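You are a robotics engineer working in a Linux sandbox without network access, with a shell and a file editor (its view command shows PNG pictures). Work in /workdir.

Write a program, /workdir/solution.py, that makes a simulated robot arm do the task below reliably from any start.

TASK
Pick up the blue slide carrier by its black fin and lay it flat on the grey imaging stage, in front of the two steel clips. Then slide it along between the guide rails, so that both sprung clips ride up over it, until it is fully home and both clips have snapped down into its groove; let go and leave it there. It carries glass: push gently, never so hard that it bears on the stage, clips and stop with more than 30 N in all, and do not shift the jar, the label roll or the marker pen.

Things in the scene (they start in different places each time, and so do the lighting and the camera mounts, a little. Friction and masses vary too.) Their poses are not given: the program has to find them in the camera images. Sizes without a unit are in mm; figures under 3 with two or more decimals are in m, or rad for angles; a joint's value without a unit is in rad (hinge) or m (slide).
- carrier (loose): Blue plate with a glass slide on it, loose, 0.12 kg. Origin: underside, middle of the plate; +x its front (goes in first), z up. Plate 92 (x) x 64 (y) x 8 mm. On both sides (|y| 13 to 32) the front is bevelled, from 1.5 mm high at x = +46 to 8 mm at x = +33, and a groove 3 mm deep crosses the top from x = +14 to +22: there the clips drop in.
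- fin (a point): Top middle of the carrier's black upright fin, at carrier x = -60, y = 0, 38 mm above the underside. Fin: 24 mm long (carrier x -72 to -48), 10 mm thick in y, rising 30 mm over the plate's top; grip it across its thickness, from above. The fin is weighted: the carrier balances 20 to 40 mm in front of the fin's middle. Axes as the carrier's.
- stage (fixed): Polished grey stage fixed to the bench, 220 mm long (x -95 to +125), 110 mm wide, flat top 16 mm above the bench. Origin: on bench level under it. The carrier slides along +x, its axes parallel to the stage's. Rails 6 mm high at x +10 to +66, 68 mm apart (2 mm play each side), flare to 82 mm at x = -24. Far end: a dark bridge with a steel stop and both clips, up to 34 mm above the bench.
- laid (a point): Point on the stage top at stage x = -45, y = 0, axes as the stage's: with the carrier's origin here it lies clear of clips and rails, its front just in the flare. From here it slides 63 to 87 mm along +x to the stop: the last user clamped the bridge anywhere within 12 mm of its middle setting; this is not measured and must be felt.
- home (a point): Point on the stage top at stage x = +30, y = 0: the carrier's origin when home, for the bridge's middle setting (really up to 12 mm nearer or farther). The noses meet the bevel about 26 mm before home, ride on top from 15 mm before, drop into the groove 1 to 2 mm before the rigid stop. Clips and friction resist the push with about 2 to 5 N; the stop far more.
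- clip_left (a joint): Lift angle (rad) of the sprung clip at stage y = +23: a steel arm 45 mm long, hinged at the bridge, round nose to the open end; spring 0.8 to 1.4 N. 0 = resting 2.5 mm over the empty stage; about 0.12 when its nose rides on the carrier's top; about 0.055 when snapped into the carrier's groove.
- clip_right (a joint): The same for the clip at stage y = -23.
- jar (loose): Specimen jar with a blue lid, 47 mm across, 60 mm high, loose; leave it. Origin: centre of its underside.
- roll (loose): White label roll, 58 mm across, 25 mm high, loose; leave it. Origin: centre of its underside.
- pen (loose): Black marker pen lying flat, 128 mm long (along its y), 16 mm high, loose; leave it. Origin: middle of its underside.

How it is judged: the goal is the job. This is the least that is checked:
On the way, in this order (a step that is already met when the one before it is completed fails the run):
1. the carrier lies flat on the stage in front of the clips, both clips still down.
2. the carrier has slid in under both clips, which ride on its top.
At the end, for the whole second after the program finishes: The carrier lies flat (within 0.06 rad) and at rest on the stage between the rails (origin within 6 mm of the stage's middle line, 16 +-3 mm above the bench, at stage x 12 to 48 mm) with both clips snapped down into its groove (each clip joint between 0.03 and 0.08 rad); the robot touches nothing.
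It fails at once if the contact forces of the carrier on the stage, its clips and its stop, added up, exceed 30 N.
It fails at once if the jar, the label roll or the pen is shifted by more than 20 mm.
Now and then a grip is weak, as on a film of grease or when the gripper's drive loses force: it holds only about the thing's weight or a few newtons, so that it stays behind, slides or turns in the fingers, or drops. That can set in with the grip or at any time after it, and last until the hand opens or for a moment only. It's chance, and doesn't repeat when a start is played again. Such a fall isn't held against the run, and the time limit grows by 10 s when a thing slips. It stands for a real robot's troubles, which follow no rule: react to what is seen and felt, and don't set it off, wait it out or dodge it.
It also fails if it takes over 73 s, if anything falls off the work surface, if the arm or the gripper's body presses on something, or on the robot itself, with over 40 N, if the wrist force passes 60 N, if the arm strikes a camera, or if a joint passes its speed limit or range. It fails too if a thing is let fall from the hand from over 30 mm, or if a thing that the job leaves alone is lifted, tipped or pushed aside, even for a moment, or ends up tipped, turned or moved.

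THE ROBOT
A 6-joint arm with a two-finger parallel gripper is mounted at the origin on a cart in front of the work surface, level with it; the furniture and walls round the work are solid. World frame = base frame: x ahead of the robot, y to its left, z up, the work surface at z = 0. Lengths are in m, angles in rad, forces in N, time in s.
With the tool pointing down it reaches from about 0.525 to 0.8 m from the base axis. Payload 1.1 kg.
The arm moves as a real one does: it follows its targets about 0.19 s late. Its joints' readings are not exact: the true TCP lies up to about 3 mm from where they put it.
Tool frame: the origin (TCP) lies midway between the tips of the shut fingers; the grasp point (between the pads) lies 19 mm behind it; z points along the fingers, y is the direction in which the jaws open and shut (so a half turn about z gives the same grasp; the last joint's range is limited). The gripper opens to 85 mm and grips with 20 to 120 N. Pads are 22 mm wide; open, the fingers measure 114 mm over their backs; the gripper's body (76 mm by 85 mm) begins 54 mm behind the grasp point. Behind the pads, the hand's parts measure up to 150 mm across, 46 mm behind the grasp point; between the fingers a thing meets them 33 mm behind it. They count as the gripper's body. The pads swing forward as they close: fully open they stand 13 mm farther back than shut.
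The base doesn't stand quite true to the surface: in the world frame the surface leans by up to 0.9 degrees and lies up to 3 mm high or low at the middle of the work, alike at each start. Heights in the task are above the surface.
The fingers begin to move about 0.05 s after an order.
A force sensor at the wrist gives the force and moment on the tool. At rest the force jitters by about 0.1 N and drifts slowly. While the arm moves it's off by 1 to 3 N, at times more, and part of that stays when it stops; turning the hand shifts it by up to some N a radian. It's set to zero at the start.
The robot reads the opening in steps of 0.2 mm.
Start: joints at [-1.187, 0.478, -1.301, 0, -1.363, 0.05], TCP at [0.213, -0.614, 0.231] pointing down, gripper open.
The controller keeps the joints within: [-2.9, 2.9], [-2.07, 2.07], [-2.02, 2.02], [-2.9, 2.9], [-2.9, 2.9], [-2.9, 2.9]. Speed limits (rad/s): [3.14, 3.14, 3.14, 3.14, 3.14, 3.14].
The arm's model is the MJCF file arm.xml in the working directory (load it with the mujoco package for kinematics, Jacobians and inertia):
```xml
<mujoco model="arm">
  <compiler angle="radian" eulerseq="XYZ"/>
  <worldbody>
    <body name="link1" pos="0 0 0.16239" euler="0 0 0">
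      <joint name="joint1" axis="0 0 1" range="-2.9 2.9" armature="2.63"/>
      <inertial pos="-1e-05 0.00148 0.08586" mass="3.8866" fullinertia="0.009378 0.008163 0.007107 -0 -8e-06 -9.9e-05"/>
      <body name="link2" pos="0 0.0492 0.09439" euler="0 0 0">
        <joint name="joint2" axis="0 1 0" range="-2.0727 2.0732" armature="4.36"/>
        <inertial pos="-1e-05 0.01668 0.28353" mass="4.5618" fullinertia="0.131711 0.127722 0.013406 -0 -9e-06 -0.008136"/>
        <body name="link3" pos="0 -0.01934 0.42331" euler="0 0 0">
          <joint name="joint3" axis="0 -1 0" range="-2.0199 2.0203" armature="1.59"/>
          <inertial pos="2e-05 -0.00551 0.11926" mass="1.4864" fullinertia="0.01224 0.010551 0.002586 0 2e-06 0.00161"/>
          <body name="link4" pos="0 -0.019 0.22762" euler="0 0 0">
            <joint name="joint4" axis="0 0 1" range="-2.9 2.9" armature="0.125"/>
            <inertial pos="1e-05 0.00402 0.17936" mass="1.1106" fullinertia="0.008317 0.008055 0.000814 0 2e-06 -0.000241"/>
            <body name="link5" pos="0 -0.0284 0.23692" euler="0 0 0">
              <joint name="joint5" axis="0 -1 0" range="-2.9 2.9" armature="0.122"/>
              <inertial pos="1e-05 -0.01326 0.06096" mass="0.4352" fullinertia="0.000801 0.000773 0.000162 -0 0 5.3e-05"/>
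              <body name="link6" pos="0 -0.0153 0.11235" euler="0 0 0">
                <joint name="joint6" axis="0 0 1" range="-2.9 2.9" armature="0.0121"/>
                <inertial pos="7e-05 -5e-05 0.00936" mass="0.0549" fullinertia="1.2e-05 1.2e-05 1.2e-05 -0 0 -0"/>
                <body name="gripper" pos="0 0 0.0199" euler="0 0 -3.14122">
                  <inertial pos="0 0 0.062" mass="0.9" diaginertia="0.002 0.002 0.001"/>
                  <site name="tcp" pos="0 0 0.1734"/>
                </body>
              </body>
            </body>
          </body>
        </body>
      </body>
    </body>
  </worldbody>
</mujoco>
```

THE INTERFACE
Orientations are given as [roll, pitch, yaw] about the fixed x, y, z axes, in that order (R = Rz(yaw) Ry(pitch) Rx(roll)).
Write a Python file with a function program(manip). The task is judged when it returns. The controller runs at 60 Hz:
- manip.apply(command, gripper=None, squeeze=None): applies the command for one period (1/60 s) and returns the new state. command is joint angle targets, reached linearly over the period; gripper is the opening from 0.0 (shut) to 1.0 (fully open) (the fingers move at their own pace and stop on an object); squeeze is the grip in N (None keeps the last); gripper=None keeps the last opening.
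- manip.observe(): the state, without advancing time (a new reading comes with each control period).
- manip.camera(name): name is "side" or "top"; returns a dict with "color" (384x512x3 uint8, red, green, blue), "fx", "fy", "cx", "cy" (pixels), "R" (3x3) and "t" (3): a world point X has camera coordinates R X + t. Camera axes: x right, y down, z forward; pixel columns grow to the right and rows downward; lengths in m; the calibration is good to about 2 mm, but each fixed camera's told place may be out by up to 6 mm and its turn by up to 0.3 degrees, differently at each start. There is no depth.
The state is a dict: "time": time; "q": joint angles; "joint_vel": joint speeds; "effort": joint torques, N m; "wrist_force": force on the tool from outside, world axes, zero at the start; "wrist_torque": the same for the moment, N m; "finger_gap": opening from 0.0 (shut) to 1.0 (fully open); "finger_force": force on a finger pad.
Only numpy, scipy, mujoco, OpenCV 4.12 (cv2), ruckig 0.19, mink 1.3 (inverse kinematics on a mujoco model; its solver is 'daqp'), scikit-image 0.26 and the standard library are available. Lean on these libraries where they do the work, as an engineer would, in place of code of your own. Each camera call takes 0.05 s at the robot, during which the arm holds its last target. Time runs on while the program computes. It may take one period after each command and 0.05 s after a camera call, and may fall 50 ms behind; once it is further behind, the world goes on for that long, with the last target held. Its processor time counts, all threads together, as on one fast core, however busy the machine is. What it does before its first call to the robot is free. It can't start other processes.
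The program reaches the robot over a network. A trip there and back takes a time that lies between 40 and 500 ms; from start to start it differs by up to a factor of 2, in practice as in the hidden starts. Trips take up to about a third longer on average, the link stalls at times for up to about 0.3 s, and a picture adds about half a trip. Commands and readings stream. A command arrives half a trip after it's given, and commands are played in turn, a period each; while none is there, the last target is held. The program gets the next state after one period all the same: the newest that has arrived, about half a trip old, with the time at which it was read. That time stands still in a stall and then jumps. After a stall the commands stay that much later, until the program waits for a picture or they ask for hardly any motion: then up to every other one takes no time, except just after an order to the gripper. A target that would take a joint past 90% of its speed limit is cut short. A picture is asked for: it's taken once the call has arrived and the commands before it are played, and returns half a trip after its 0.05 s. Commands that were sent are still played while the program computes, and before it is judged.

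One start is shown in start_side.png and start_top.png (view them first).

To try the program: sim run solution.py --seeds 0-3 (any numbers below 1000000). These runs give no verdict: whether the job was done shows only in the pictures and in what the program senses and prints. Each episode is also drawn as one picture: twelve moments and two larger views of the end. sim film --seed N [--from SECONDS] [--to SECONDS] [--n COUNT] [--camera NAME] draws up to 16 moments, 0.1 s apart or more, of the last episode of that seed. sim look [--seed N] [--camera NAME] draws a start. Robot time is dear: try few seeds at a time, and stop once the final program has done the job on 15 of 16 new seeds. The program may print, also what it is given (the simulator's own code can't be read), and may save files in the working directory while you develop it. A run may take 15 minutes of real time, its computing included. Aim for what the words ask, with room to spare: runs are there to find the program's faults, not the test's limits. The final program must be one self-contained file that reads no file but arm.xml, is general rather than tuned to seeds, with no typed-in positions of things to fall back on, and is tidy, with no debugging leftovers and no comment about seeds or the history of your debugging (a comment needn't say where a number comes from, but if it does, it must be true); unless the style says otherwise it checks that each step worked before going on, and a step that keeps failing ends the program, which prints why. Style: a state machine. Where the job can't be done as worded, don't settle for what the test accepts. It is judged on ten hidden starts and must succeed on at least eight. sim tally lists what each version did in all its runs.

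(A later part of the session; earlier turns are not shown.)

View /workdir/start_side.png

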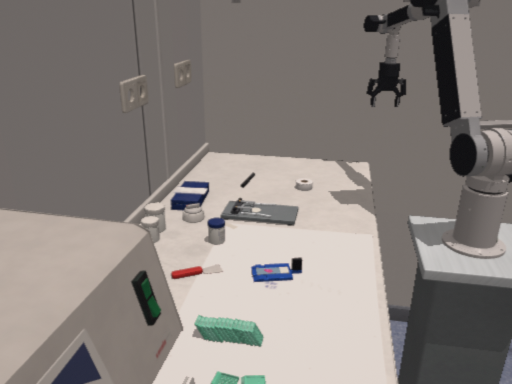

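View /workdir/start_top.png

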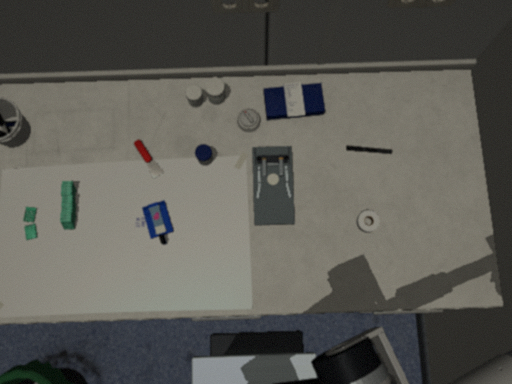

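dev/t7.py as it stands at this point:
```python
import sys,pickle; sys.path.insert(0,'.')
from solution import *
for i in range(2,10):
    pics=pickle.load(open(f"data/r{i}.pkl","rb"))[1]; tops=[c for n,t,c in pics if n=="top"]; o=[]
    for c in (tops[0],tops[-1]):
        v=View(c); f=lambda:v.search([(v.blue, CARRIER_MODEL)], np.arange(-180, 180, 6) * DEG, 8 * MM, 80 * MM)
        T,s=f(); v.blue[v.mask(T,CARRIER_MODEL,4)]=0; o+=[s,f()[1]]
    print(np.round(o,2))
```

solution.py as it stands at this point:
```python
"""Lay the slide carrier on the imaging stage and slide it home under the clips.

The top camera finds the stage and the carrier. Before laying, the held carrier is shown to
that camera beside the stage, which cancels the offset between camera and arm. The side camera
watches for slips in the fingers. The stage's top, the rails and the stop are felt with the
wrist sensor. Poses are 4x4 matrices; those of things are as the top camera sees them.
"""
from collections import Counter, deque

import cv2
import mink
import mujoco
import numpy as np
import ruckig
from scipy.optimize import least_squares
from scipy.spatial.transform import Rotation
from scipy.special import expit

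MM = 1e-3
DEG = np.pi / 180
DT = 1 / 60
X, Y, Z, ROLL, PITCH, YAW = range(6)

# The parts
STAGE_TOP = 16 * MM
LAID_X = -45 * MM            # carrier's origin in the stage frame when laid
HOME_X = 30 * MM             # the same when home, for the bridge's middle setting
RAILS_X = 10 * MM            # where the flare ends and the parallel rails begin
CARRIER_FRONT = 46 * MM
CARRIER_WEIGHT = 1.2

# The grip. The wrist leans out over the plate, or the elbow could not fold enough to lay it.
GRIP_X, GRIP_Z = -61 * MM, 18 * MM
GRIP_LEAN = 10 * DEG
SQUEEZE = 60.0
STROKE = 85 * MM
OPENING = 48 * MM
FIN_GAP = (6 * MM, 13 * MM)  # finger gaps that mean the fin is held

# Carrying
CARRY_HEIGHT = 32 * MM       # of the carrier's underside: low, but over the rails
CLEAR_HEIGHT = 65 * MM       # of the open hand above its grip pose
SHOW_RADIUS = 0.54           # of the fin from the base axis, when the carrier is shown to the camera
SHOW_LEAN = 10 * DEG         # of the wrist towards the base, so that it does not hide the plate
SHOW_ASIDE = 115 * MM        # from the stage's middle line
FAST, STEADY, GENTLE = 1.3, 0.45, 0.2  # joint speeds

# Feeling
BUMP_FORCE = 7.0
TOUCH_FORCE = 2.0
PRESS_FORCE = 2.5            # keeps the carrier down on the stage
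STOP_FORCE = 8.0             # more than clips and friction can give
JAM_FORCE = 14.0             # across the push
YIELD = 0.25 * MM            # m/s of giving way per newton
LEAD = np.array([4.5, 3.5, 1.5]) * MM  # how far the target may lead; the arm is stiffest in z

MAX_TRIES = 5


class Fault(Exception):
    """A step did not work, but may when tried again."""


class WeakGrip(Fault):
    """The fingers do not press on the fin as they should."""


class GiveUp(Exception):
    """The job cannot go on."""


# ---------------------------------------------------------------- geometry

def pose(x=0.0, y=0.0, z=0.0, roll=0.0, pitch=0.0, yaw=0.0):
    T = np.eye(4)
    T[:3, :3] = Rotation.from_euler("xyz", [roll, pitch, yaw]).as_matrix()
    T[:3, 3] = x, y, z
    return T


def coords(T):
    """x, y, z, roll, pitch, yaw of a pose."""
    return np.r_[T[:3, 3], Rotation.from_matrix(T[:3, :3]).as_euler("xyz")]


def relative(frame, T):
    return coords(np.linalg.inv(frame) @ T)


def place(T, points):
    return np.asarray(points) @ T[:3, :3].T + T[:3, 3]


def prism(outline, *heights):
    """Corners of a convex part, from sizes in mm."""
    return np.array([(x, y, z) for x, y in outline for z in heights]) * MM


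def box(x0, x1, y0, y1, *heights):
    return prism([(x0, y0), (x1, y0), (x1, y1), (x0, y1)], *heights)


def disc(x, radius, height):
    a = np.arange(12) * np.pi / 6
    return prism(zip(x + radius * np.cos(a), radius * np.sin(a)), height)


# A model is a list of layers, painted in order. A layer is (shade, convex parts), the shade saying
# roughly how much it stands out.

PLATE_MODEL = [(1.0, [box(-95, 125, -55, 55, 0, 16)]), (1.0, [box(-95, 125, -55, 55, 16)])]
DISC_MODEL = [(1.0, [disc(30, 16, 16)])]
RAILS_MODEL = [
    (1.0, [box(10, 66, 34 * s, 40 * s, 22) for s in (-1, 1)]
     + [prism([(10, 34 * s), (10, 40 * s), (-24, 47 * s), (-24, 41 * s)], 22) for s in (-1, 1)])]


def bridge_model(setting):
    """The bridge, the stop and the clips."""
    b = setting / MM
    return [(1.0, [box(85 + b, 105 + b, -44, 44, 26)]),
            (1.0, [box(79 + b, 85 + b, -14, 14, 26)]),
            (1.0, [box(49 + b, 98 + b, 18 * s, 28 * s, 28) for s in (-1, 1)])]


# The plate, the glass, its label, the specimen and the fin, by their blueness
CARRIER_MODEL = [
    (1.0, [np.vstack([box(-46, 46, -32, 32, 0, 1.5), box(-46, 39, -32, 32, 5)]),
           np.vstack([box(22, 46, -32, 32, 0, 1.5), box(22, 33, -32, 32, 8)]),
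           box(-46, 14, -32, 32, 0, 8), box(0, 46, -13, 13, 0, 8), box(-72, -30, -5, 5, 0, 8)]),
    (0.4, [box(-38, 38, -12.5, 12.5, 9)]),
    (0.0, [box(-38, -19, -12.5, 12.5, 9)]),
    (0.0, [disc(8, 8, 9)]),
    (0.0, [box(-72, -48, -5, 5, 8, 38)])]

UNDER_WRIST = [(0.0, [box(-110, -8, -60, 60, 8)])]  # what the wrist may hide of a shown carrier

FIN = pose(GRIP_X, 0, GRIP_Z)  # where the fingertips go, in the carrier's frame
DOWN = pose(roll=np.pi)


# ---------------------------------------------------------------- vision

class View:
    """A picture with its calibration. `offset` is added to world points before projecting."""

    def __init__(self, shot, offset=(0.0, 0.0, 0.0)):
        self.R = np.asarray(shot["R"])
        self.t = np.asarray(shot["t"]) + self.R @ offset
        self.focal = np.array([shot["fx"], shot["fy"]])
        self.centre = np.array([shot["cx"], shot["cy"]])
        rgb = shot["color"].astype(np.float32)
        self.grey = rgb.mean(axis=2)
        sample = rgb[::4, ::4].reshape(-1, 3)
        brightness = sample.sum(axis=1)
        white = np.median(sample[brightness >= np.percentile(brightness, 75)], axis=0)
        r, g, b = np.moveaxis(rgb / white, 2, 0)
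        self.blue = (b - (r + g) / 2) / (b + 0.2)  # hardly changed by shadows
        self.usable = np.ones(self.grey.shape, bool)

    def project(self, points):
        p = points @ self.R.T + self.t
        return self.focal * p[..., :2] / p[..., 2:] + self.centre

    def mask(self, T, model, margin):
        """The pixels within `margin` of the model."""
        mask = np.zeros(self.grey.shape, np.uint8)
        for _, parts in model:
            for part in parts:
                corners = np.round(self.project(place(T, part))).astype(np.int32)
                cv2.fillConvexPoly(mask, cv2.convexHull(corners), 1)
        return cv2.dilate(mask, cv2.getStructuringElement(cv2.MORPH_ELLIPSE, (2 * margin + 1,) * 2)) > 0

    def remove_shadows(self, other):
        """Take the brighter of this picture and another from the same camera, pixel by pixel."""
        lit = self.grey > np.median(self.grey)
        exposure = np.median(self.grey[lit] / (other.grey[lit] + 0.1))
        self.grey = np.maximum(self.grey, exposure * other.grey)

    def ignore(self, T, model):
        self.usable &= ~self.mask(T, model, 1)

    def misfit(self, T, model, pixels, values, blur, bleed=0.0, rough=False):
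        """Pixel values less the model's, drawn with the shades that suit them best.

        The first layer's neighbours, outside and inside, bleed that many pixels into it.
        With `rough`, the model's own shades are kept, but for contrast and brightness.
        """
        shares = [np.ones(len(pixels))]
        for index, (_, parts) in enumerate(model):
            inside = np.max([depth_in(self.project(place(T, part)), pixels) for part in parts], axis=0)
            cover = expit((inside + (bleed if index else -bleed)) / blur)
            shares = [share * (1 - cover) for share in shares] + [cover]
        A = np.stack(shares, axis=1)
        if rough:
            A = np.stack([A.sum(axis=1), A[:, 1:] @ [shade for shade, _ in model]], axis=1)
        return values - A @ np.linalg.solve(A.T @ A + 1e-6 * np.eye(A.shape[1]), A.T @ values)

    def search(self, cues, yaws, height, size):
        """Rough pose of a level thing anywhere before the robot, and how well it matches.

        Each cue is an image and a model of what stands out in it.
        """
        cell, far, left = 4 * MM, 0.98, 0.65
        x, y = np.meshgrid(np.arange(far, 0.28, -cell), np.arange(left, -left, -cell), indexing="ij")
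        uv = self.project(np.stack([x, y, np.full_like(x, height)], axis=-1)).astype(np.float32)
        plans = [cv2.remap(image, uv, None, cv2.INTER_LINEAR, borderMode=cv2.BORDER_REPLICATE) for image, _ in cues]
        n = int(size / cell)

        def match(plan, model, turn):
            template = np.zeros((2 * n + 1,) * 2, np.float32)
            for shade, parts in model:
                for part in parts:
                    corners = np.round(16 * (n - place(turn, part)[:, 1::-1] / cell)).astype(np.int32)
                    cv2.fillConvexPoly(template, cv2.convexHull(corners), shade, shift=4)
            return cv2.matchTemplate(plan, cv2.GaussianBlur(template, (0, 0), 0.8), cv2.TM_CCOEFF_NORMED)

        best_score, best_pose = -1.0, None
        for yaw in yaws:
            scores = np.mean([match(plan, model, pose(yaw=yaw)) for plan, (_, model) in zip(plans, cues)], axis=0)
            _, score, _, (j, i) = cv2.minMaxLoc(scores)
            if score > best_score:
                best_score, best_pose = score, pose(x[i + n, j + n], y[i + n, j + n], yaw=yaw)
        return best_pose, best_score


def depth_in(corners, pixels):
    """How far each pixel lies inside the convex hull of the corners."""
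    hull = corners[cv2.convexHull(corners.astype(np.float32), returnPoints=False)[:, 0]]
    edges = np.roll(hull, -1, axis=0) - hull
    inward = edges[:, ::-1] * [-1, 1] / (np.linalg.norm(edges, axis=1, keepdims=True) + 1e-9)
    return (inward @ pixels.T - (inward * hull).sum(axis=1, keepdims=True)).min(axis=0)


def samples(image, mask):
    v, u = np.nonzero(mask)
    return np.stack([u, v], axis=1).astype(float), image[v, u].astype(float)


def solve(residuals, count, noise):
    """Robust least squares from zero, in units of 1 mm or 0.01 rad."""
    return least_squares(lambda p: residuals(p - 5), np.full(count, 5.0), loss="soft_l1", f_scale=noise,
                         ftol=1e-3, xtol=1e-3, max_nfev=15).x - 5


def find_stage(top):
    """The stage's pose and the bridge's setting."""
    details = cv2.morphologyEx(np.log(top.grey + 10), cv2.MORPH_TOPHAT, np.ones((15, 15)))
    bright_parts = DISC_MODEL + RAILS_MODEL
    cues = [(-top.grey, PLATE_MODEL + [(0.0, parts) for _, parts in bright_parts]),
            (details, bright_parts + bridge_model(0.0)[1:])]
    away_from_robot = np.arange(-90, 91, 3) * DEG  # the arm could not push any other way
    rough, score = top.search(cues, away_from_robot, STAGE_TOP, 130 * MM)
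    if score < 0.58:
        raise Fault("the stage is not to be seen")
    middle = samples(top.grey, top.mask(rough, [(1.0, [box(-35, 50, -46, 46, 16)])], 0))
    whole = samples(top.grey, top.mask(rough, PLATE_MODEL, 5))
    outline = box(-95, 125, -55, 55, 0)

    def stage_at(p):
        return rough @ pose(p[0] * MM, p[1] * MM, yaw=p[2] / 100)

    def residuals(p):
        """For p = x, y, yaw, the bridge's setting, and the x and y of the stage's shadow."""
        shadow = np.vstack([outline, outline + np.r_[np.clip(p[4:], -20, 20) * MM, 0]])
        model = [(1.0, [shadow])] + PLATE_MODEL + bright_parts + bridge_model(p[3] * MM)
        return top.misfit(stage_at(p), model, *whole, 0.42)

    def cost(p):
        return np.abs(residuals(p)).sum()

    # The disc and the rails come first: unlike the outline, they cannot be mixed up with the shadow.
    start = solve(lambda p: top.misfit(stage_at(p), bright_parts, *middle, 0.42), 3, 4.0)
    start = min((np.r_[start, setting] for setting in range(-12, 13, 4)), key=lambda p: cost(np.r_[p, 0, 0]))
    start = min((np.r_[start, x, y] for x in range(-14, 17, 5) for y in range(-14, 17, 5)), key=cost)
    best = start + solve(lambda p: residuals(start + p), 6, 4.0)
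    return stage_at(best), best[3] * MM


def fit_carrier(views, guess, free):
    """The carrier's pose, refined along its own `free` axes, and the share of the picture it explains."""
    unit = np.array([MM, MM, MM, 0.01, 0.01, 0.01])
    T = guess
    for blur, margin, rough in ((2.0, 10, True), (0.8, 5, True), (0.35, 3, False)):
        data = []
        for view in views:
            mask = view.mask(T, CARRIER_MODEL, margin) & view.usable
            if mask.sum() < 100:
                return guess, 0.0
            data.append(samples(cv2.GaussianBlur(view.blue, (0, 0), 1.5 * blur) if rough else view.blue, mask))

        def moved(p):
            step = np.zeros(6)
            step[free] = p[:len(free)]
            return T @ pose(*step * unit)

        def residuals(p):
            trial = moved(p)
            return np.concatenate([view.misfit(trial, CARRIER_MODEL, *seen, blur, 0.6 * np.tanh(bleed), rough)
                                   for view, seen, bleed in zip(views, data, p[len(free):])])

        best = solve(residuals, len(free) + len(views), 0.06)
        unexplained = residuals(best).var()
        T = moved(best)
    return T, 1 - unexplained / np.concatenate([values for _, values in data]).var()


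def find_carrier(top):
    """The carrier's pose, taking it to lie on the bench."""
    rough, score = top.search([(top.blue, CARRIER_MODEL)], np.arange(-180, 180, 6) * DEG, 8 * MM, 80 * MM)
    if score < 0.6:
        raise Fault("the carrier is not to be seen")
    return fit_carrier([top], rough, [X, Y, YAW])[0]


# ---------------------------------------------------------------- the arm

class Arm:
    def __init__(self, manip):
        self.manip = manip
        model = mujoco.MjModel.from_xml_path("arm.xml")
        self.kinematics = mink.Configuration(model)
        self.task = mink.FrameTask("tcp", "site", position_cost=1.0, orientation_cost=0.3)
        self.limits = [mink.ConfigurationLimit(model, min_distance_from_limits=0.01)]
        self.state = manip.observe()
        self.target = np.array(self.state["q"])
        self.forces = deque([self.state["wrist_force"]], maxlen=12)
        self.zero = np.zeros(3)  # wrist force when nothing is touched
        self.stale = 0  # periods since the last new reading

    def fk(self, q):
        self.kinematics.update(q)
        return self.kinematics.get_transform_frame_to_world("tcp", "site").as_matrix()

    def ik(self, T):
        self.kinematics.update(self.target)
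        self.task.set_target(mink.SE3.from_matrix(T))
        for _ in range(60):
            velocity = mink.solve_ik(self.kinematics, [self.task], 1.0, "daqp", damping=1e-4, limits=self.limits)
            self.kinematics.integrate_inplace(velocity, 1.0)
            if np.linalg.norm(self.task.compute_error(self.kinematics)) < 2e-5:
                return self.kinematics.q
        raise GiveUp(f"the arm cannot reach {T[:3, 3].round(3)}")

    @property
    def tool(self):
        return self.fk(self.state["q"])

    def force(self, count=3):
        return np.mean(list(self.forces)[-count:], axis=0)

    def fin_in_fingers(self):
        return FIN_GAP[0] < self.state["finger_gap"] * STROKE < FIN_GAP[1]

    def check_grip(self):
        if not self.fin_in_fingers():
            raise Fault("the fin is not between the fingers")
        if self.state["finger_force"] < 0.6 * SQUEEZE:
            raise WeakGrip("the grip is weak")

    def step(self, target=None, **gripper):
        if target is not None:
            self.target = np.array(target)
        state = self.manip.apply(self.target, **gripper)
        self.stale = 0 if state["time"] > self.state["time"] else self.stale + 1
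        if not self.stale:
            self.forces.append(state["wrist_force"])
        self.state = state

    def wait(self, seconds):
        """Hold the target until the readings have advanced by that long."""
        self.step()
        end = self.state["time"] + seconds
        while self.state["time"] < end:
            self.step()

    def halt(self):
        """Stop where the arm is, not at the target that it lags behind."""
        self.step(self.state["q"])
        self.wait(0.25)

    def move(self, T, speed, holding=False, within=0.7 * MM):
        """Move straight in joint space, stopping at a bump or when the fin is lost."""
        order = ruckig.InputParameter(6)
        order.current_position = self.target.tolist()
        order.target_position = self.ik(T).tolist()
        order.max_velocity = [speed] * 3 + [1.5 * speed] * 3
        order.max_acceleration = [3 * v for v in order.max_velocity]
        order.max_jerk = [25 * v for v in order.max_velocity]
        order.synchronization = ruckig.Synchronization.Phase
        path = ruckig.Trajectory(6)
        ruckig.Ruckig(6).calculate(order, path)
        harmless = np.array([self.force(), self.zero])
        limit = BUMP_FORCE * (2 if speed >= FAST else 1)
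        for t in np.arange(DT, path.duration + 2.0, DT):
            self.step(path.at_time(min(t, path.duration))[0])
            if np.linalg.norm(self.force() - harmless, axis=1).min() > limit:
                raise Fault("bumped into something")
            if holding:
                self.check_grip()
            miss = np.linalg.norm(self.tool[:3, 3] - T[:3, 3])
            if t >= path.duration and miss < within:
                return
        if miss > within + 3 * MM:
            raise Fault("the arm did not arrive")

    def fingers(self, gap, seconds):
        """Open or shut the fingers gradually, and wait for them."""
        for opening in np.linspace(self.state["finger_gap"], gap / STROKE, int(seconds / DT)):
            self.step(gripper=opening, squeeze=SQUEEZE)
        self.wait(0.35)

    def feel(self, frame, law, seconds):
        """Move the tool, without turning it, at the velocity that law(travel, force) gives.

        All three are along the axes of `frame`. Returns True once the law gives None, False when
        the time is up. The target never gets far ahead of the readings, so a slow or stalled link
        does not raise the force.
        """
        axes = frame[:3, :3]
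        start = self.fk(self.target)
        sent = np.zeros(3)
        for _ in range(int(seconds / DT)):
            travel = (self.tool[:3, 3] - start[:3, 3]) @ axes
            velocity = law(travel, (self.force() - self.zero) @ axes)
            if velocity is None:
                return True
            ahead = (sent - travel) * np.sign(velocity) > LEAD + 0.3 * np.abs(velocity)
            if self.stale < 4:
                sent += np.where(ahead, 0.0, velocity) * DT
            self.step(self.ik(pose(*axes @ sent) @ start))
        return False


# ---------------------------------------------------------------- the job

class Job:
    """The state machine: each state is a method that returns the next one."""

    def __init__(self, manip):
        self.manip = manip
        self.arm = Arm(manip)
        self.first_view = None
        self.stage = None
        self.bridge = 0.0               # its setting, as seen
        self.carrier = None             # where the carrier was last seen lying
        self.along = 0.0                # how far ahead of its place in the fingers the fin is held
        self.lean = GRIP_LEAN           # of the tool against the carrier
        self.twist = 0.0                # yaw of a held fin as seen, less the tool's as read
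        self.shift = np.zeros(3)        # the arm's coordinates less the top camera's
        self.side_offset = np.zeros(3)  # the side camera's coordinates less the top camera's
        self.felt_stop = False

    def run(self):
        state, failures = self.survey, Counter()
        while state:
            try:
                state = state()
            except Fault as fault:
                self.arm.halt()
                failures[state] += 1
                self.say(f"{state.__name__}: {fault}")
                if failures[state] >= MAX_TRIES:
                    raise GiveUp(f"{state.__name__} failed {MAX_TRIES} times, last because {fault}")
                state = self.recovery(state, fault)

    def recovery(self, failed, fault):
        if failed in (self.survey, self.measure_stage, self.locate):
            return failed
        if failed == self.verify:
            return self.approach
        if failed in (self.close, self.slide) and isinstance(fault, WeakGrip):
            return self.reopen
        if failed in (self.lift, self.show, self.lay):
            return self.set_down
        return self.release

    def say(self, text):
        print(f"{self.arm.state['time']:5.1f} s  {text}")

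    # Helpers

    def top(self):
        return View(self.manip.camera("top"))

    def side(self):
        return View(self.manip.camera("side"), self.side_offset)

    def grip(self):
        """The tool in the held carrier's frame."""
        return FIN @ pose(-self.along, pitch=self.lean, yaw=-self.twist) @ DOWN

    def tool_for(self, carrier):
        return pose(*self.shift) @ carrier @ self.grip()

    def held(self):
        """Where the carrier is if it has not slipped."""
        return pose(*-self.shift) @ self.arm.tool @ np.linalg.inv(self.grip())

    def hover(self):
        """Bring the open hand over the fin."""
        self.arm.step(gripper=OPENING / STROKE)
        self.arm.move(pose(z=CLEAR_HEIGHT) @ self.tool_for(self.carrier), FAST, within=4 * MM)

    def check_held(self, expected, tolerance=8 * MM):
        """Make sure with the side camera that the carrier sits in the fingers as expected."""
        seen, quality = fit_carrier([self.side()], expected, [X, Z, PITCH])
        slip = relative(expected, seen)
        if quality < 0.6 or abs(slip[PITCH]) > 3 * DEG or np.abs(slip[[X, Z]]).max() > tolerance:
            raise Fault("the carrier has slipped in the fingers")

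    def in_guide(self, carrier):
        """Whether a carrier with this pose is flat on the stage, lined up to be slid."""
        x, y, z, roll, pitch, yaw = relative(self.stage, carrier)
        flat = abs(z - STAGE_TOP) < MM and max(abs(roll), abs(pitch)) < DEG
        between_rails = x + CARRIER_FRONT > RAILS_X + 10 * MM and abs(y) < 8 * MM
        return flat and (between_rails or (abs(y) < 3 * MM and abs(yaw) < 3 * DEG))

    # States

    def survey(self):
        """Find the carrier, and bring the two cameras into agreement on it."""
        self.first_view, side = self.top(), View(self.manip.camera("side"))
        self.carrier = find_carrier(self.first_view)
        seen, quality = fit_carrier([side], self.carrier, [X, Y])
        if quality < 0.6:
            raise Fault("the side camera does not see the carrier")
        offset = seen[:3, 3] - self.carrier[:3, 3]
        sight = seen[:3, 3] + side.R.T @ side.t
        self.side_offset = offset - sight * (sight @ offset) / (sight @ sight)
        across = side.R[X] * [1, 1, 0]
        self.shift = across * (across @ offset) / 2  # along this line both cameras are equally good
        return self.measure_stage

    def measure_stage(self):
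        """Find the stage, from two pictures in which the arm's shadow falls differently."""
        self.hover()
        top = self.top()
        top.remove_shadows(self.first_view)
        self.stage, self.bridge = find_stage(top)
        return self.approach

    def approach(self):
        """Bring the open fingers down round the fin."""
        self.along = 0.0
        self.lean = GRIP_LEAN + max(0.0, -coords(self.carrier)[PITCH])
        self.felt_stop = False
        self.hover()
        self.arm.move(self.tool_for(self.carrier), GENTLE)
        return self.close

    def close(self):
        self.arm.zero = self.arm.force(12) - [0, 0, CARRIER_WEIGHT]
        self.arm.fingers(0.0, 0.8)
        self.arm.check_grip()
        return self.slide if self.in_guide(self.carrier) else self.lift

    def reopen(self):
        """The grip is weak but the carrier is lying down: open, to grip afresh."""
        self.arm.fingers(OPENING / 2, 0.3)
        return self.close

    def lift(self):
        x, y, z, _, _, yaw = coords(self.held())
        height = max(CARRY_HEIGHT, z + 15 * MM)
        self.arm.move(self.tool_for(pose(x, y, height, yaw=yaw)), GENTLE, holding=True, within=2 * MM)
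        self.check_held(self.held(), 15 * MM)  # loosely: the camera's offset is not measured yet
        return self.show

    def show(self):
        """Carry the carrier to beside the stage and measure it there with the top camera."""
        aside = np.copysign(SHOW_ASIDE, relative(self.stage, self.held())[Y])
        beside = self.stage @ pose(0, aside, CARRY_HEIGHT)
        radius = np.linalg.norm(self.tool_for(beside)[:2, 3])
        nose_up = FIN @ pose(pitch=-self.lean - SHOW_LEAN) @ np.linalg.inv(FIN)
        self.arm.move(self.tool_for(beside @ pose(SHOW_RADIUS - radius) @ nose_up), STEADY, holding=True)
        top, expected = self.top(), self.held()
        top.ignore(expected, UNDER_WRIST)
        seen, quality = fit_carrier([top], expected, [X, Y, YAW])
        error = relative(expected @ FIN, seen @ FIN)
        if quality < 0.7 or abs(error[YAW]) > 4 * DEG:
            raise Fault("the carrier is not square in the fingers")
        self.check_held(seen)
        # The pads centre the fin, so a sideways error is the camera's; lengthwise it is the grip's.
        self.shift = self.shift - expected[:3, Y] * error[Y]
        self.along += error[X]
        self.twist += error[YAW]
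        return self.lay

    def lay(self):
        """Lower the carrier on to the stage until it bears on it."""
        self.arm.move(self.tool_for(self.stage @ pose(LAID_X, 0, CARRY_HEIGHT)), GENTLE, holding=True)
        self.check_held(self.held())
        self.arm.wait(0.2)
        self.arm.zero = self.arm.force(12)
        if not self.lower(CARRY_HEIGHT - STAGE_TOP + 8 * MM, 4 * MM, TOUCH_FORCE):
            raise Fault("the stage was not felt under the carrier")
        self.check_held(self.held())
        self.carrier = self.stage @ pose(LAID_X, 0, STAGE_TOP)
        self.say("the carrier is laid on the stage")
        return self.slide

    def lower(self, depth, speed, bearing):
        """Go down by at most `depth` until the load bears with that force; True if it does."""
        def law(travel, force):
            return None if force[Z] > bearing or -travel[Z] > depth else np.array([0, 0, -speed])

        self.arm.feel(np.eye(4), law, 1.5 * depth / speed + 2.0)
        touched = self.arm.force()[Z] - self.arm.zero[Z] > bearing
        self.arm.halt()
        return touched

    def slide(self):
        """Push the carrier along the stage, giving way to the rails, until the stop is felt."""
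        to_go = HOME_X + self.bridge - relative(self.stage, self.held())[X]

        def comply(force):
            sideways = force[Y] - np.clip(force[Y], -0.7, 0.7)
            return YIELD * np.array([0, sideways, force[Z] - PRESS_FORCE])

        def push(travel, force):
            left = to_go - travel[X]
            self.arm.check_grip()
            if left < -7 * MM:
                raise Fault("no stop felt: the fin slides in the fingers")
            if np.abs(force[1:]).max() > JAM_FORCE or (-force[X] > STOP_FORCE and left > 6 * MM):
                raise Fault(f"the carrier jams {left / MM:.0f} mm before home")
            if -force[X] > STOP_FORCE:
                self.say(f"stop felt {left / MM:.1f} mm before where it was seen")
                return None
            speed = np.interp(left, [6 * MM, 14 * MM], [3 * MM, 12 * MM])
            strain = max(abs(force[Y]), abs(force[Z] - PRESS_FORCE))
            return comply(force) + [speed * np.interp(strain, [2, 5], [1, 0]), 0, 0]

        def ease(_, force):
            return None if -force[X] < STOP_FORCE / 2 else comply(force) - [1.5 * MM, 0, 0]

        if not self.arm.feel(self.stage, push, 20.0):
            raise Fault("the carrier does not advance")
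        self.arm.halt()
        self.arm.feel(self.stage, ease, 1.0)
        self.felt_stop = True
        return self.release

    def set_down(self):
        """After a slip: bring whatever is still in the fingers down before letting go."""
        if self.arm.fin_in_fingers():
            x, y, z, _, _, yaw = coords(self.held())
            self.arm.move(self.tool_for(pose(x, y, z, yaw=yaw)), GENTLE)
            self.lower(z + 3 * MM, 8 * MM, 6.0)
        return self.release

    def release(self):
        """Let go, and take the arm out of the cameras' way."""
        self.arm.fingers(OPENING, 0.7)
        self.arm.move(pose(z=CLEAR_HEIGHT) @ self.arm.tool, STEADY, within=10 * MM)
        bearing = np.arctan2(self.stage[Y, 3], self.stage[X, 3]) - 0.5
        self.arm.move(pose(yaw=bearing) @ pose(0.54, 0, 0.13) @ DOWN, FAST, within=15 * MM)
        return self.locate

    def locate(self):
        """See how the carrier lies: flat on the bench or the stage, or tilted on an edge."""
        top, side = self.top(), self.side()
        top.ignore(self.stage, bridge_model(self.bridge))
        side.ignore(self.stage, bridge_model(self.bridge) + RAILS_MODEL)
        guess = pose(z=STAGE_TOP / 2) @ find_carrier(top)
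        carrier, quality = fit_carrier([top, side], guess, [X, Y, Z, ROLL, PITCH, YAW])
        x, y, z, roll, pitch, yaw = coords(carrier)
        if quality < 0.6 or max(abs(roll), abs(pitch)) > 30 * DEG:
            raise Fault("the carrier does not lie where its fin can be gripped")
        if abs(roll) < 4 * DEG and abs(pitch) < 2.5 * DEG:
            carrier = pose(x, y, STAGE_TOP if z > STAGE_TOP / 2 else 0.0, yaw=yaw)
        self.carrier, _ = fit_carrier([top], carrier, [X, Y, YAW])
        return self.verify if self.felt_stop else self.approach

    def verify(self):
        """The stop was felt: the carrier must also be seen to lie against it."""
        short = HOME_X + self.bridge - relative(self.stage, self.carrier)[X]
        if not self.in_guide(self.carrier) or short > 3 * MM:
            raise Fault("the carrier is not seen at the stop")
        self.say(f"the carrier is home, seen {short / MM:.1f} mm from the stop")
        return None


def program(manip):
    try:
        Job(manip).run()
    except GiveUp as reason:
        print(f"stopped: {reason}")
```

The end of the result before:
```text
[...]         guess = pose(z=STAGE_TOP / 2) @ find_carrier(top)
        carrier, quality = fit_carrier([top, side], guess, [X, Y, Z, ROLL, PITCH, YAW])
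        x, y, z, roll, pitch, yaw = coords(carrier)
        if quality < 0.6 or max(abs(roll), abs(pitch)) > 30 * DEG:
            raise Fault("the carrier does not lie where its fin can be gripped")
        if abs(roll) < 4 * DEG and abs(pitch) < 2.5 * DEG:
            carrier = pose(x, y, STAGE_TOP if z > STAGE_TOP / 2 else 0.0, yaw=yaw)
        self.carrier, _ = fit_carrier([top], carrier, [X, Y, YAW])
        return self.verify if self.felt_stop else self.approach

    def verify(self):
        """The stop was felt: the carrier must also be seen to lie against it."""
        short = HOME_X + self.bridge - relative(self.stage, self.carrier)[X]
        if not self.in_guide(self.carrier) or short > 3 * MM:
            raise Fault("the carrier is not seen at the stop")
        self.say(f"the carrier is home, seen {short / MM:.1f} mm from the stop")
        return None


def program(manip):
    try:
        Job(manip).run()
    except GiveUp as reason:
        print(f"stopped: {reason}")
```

```bash
cd /workdir; python3 - <<'E'
s=open('solution.py').read()
def rep(a,b):
    global s
    assert a in s,a
    s=s.replace(a,b)
rep("cell, far, left = 4 * MM, 0.98, 0.65","cell, far, left = 4 * MM, REACH + size, 0.65")
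rep("anywhere before the robot, and","within the arm's reach, and")
rep("# Carrying\n","# Carrying\nREACH = 0.78\n")
rep('''in units of 1 mm or 0.01 rad."""
''','''in units of 1 mm or 0.01 rad."""
    # The solver sizes its first step by the start value, so the unknowns are offset from zero.
''')
rep("uv, None, cv2.INTER_LINEAR, borderMode=cv2.BORDER_REPLICATE) for","uv, None, cv2.INTER_LINEAR, borderMode=cv2.BORDER_REPLICATE)\n                 for")
rep('''            scores = np.mean([match(plan, model, pose(yaw=yaw)) for plan, (_, model) in zip(plans, cues)], axis=0)
            _, score, _, (j, i) = cv2.minMaxLoc(scores)''','''            scores = [match(plan, model, pose(yaw=yaw)) for plan, (_, model) in zip(plans, cues)]
            _, score, _, (j, i) = cv2.minMaxLoc(np.mean(scores, axis=0))''')
rep("    def close(self):\n",'    def close(self):\n        """Grip the fin."""\n')
rep("    def lift(self):\n",'    def lift(self):\n        """Raise the carrier and bring it level."""\n')
rep("    def recovery(self, failed, fault):\n",'    def recovery(self, failed, fault):\n        """The state that follows a failed one."""\n')
open('solution.py','w').write(s)
E
python3 dev/t7.py; sim run solution.py --seeds 100-107
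```

```text
[0.94 0.61 0.86 0.65]
[0.92 0.38 0.84 0.45]
[0.92 0.6  0.87 0.64]
[0.95 0.58 0.86 0.59]
[0.94 0.57 0.94 0.57]
[0.93 0.6  0.87 0.53]
[0.93 0.4  0.85 0.57]
[0.94 0.6  0.87 0.68]
seed 100: ran (32.59 s, 0.64 s of it while the program computed)
  peaks (forces smoothed over 0.04 s; joint_speed as a share of its limit): {'wrist_N': 9.31, 'joint_speed': 0.41}
  printed:
     15.0 s  the carrier is laid on the stage
     27.5 s  stop felt -0.5 mm before where it was seen
     30.8 s  the carrier is home, seen -0.7 mm from the stop
seed 101: ran (30.02 s, 0.66 s of it while the program computed)
  peaks (forces smoothed over 0.04 s; joint_speed as a share of its limit): {'wrist_N': 9.27, 'joint_speed': 0.41}
  printed:
     15.7 s  the carrier is laid on the stage
     24.7 s  stop felt -0.1 mm before where it was seen
     28.1 s  the carrier is home, seen -0.0 mm from the stop
seed 102: ran (32.34 s, 0.64 s of it while the program computed)
  peaks (forces smoothed over 0.04 s; joint_speed as a share of its limit): {'wrist_N': 9.21, 'joint_speed': 0.41}
  printed:
     15.6 s  the carrier is laid on the stage
     27.1 s  stop felt -0.3 mm before where it was seen
     30.4 s  the carrier is home, seen 0.1 mm from the stop
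seed 103: ran (48.46 s, 0.88 s of it while the program computed)
  peaks (forces smoothed over 0.04 s; joint_speed as a share of its limit): {'wrist_N': 9.43, 'joint_speed': 0.41}
  printed:
      8.6 s  show: the carrier has slipped in the fingers
     32.5 s  the carrier is laid on the stage
     43.0 s  stop felt -0.4 mm before where it was seen
     46.6 s  the carrier is home, seen -0.3 mm from the stop
seed 104: ran (30.26 s, 0.6 s of it while the program computed)
  peaks (forces smoothed over 0.04 s; joint_speed as a share of its limit): {'wrist_N': 9.31, 'joint_speed': 0.41}
  printed:
     14.9 s  the carrier is laid on the stage
     25.2 s  stop felt -0.7 mm before where it was seen
     28.4 s  the carrier is home, seen -0.6 mm from the stop
seed 105: ran (31.71 s, 0.63 s of it while the program computed)
  peaks (forces smoothed over 0.04 s; joint_speed as a share of its limit): {'wrist_N': 9.3, 'joint_speed': 0.41}
  printed:
     15.4 s  the carrier is laid on the stage
     26.5 s  stop felt -1.0 mm before where it was seen
     29.9 s  the carrier is home, seen -0.2 mm from the stop
seed 106: ran (33.35 s, 0.6 s of it while the program computed)
  peaks (forces smoothed over 0.04 s; joint_speed as a share of its limit): {'wrist_N': 9.46, 'joint_speed': 0.41}
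  printed:
     15.8 s  the carrier is laid on the stage
     28.0 s  stop felt 0.7 mm before where it was seen
     31.4 s  the carrier is home, seen 1.9 mm from the stop
seed 107: ran (30.37 s, 0.68 s of it while the program computed)
  peaks (forces smoothed over 0.04 s; joint_speed as a share of its limit): {'wrist_N': 9.15, 'joint_speed': 0.41}
  printed:
     15.5 s  the carrier is laid on the stage
     25.1 s  stop felt -0.6 mm before where it was seen
     28.5 s  the carrier is home, seen -0.5 mm from the stop
seed 100 drawn, picture: /workdir/pics/film_31_100.png
seed 101 drawn, picture: /workdir/pics/film_31_101.png
seed 102 drawn, picture: /workdir/pics/film_31_102.png
seed 103 drawn, picture: /workdir/pics/film_31_103.png
seed 104 drawn, picture: /workdir/pics/film_31_104.png
seed 105 drawn, picture: /workdir/pics/film_31_105.png
seed 106 drawn, picture: /workdir/pics/film_31_106.png
seed 107 drawn, picture: /workdir/pics/film_31_107.png
8 run
```

```bash
cd /workdir; sim film --seed 103 --from 6 --to 17 --n 12 --camera side; sim film --seed 106 --from 33 --to 33.3 --n 1 --camera top; python3 -c "
import cv2,numpy as np
ims=[cv2.imread(f'pics/film_31_{s}.png') for s in range(100,108)]
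cv2.imwrite('pics/p.png',np.vstack([np.hstack([cv2.resize(i[815:975,290:420],None,fx=3.5,fy=3.5,interpolation=cv2.INTER_CUBIC) for i in ims[k:k+4]]) for k in (0,4)]))"
```

View /workdir/pics/p.png

```text
picture: /workdir/pics/part_0_103.png
picture: /workdir/pics/part_1_106.png
```

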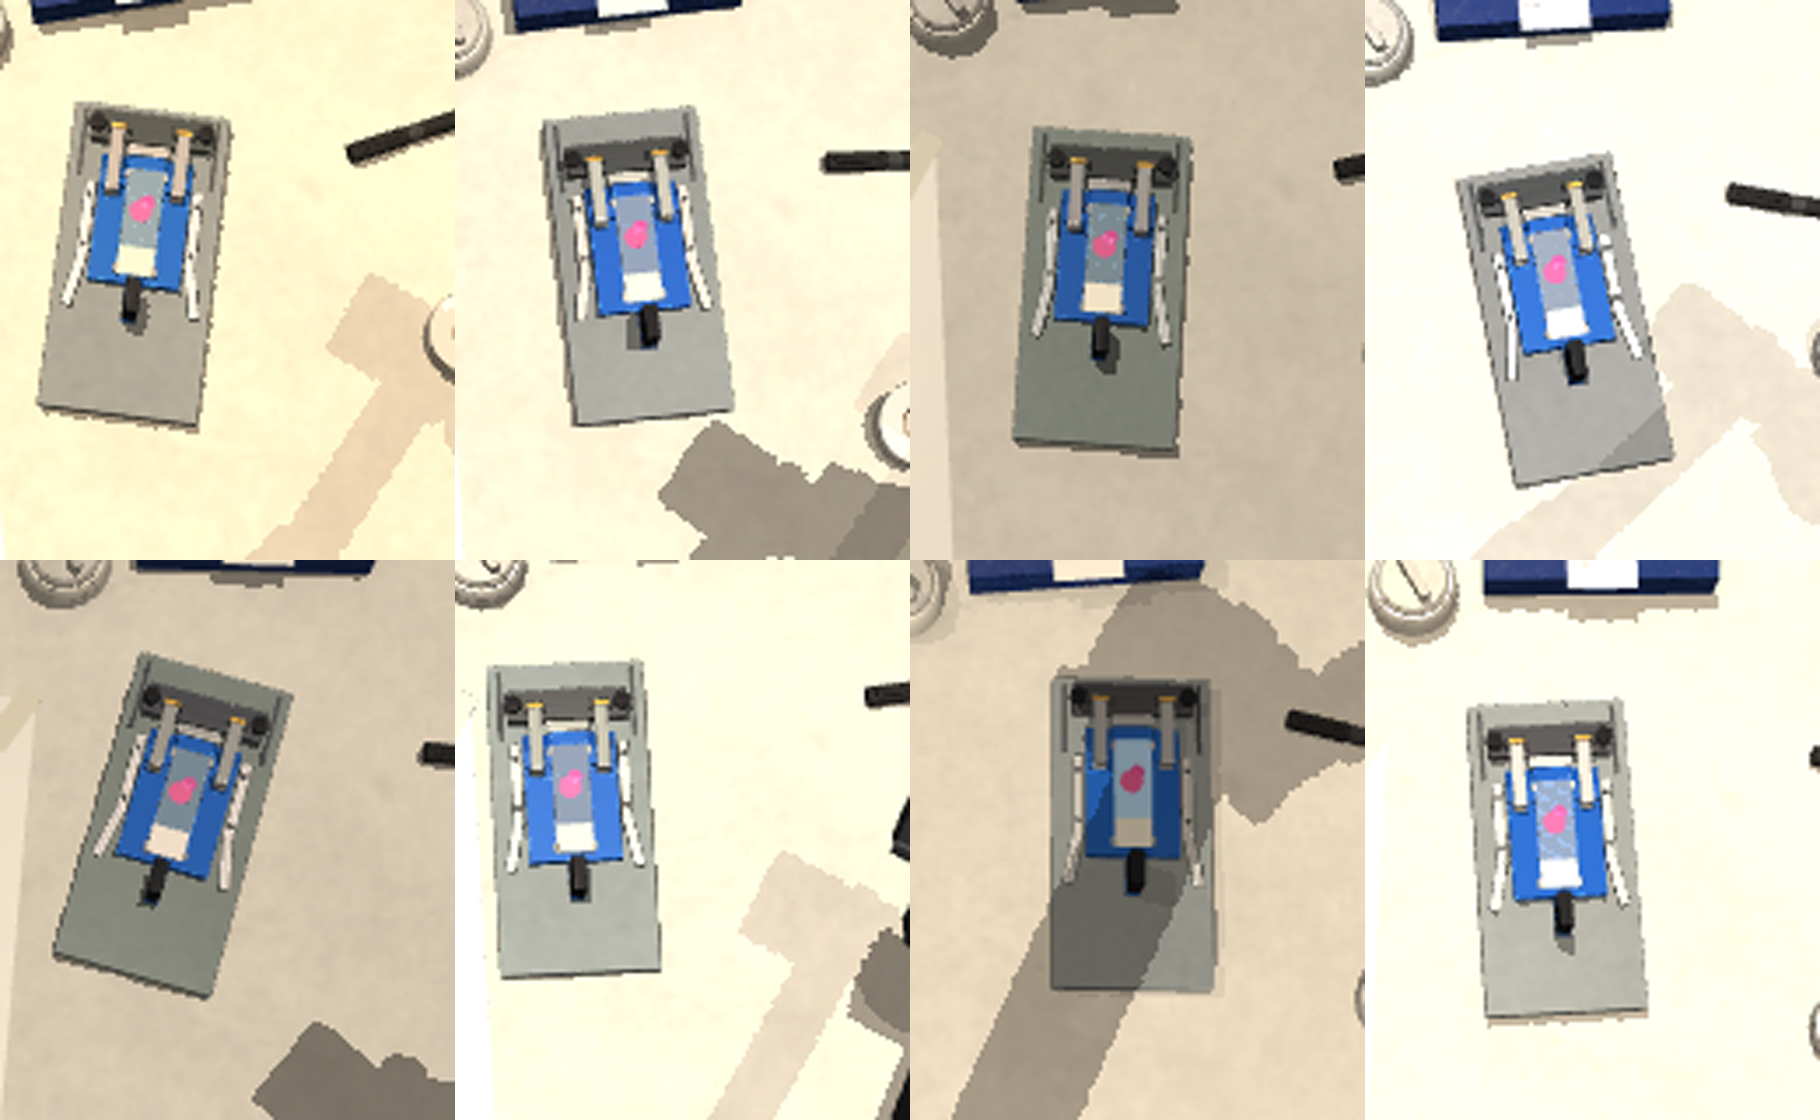

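View /workdir/pics/part_0_103.png

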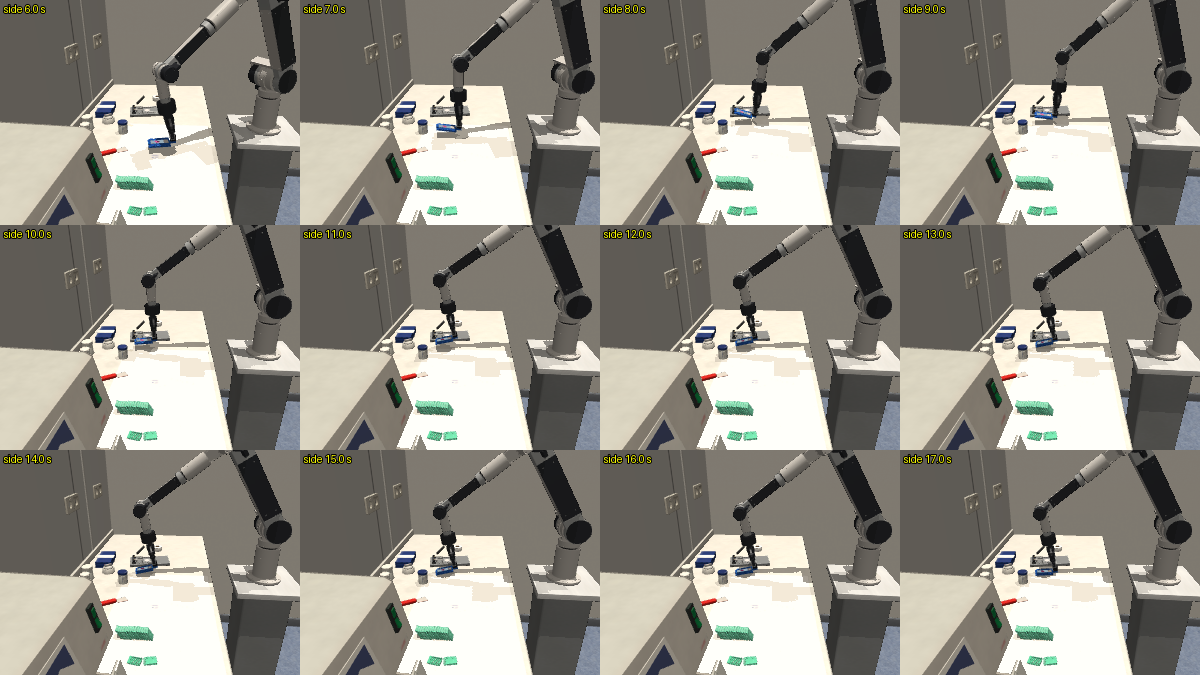

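```bash
cd /workdir; cat > dev/t8.py <<'E'
import sys,pickle; sys.path.insert(0,'.')
from solution import *
cs=[pickle.load(open(f"data/g{i}.pkl","rb"))["top0"] for i in range(12)]+[pickle.load(open(f"data/r{i}.pkl","rb"))[1][0][2] for i in (6,7,8,9)]
J=[];S=[]
for c in cs:
    v=View(c); S.append(find_stage(v)[0]); v.blue[~v.mask(np.eye(4),[(0,[box(650,790,-20,220,60)])],0)]=0
    J.append(v.search([(v.blue,[(1.,[disc(0,23,0)])])],[0],.06,.04)[0][:2,3])
J=np.array(J); print(J.min(0),J.max(0)); d=[]
for s in S:
    b=s@pose(0,SHOW_ASIDE); T=b@pose(SHOW_RADIUS-np.linalg.norm((b@FIN)[:2,3]))
    P=place(T,[[.046,y,0] for y in np.linspace(-.032,.032,9)])[:,:2]
    d.append(np.linalg.norm(P[:,None]-J,axis=2).min()-.0235)
print("worst clearance over all stage/jar pairs",min(d))
E
python3 dev/t8.py; sim run solution.py --seeds 108-115;  python3 -c "
import cv2,numpy as np,glob
ims=[cv2.imread(glob.glob(f'pics/film_*_{s}.png')[0]) for s in range(108,116)]
cv2.imwrite('pics/p.png',np.vstack([np.hstack([cv2.resize(i[815:975,290:420],None,fx=3.5,fy=3.5,interpolation=cv2.INTER_CUBIC) for i in ims[k:k+4]]) for k in (0,4)]))"
```

View /workdir/pics/p.png

```text
[0.568 0.086] [0.708 0.142]
worst clearance over all stage/jar pairs 0.0013912862068991075
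seed 108: ran (33.94 s, 0.61 s of it while the program computed)
  peaks (forces smoothed over 0.04 s; joint_speed as a share of its limit): {'wrist_N': 9.17, 'joint_speed': 0.41}
  printed:
      5.3 s  close: the grip is weak
      7.5 s  close: the grip is weak
     19.2 s  the carrier is laid on the stage
     28.9 s  stop felt -0.5 mm before where it was seen
     32.1 s  the carrier is home, seen -0.5 mm from the stop
seed 109: ran (32.01 s, 0.59 s of it while the program computed)
  peaks (forces smoothed over 0.04 s; joint_speed as a share of its limit): {'wrist_N': 9.19, 'joint_speed': 0.41}
  printed:
     14.9 s  the carrier is laid on the stage
     26.7 s  stop felt -0.5 mm before where it was seen
     30.1 s  the carrier is home, seen -0.5 mm from the stop
seed 110: ran (30.92 s, 0.57 s of it while the program computed)
  peaks (forces smoothed over 0.04 s; joint_speed as a share of its limit): {'wrist_N': 9.14, 'joint_speed': 0.41}
  printed:
     15.2 s  the carrier is laid on the stage
     25.6 s  stop felt -0.8 mm before where it was seen
     29.1 s  the carrier is home, seen -0.2 mm from the stop
seed 111: ran (69.49 s, 1.77 s of it while the program computed)
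  peaks (forces smoothed over 0.04 s; joint_speed as a share of its limit): {'wrist_N': 9.52, 'joint_speed': 0.41}
  printed:
     15.6 s  the carrier is laid on the stage
     24.6 s  stop felt 5.0 mm before where it was seen
     28.8 s  verify: the carrier is not seen at the stop
     34.1 s  slide: the carrier jams 6 mm before home
     42.6 s  slide: the carrier jams 7 mm before home
     51.1 s  slide: the carrier jams 7 mm before home
     59.7 s  slide: the carrier jams 7 mm before home
     68.1 s  slide: the carrier jams 7 mm before home
    stopped: slide failed 5 times, last because the carrier jams 7 mm before home
seed 112: ran (31.07 s, 0.62 s of it while the program computed)
  peaks (forces smoothed over 0.04 s; joint_speed as a share of its limit): {'wrist_N': 9.57, 'joint_speed': 0.41}
  printed:
     15.6 s  the carrier is laid on the stage
     25.6 s  stop felt -0.1 mm before where it was seen
     29.1 s  the carrier is home, seen -0.0 mm from the stop
seed 113: ran (31.02 s, 0.64 s of it while the program computed)
  peaks (forces smoothed over 0.04 s; joint_speed as a share of its limit): {'wrist_N': 9.16, 'joint_speed': 0.41}
  printed:
     15.7 s  the carrier is laid on the stage
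     25.6 s  stop felt -0.9 mm before where it was seen
     29.0 s  the carrier is home, seen -0.5 mm from the stop
seed 114: ran (30.95 s, 0.63 s of it while the program computed)
  peaks (forces smoothed over 0.04 s; joint_speed as a share of its limit): {'wrist_N': 9.43, 'joint_speed': 0.41}
  printed:
     15.4 s  the carrier is laid on the stage
     25.6 s  stop felt -0.7 mm before where it was seen
     29.1 s  the carrier is home, seen -0.2 mm from the stop
seed 115: ran (29.07 s, 0.66 s of it while the program computed)
  peaks (forces smoothed over 0.04 s; joint_speed as a share of its limit): {'wrist_N': 9.23, 'joint_speed': 0.41}
  printed:
     15.4 s  the carrier is laid on the stage
     23.8 s  stop felt -0.3 mm before where it was seen
     27.2 s  the carrier is home, seen 0.2 mm from the stop
seed 108 drawn, picture: /workdir/pics/film_39_108.png
seed 109 drawn, picture: /workdir/pics/film_39_109.png
seed 110 drawn, picture: /workdir/pics/film_39_110.png
seed 111 drawn, picture: /workdir/pics/film_39_111.png
seed 112 drawn, picture: /workdir/pics/film_39_112.png
seed 113 drawn, picture: /workdir/pics/film_39_113.png
seed 114 drawn, picture: /workdir/pics/film_39_114.png
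seed 115 drawn, picture: /workdir/pics/film_39_115.png
8 run
```

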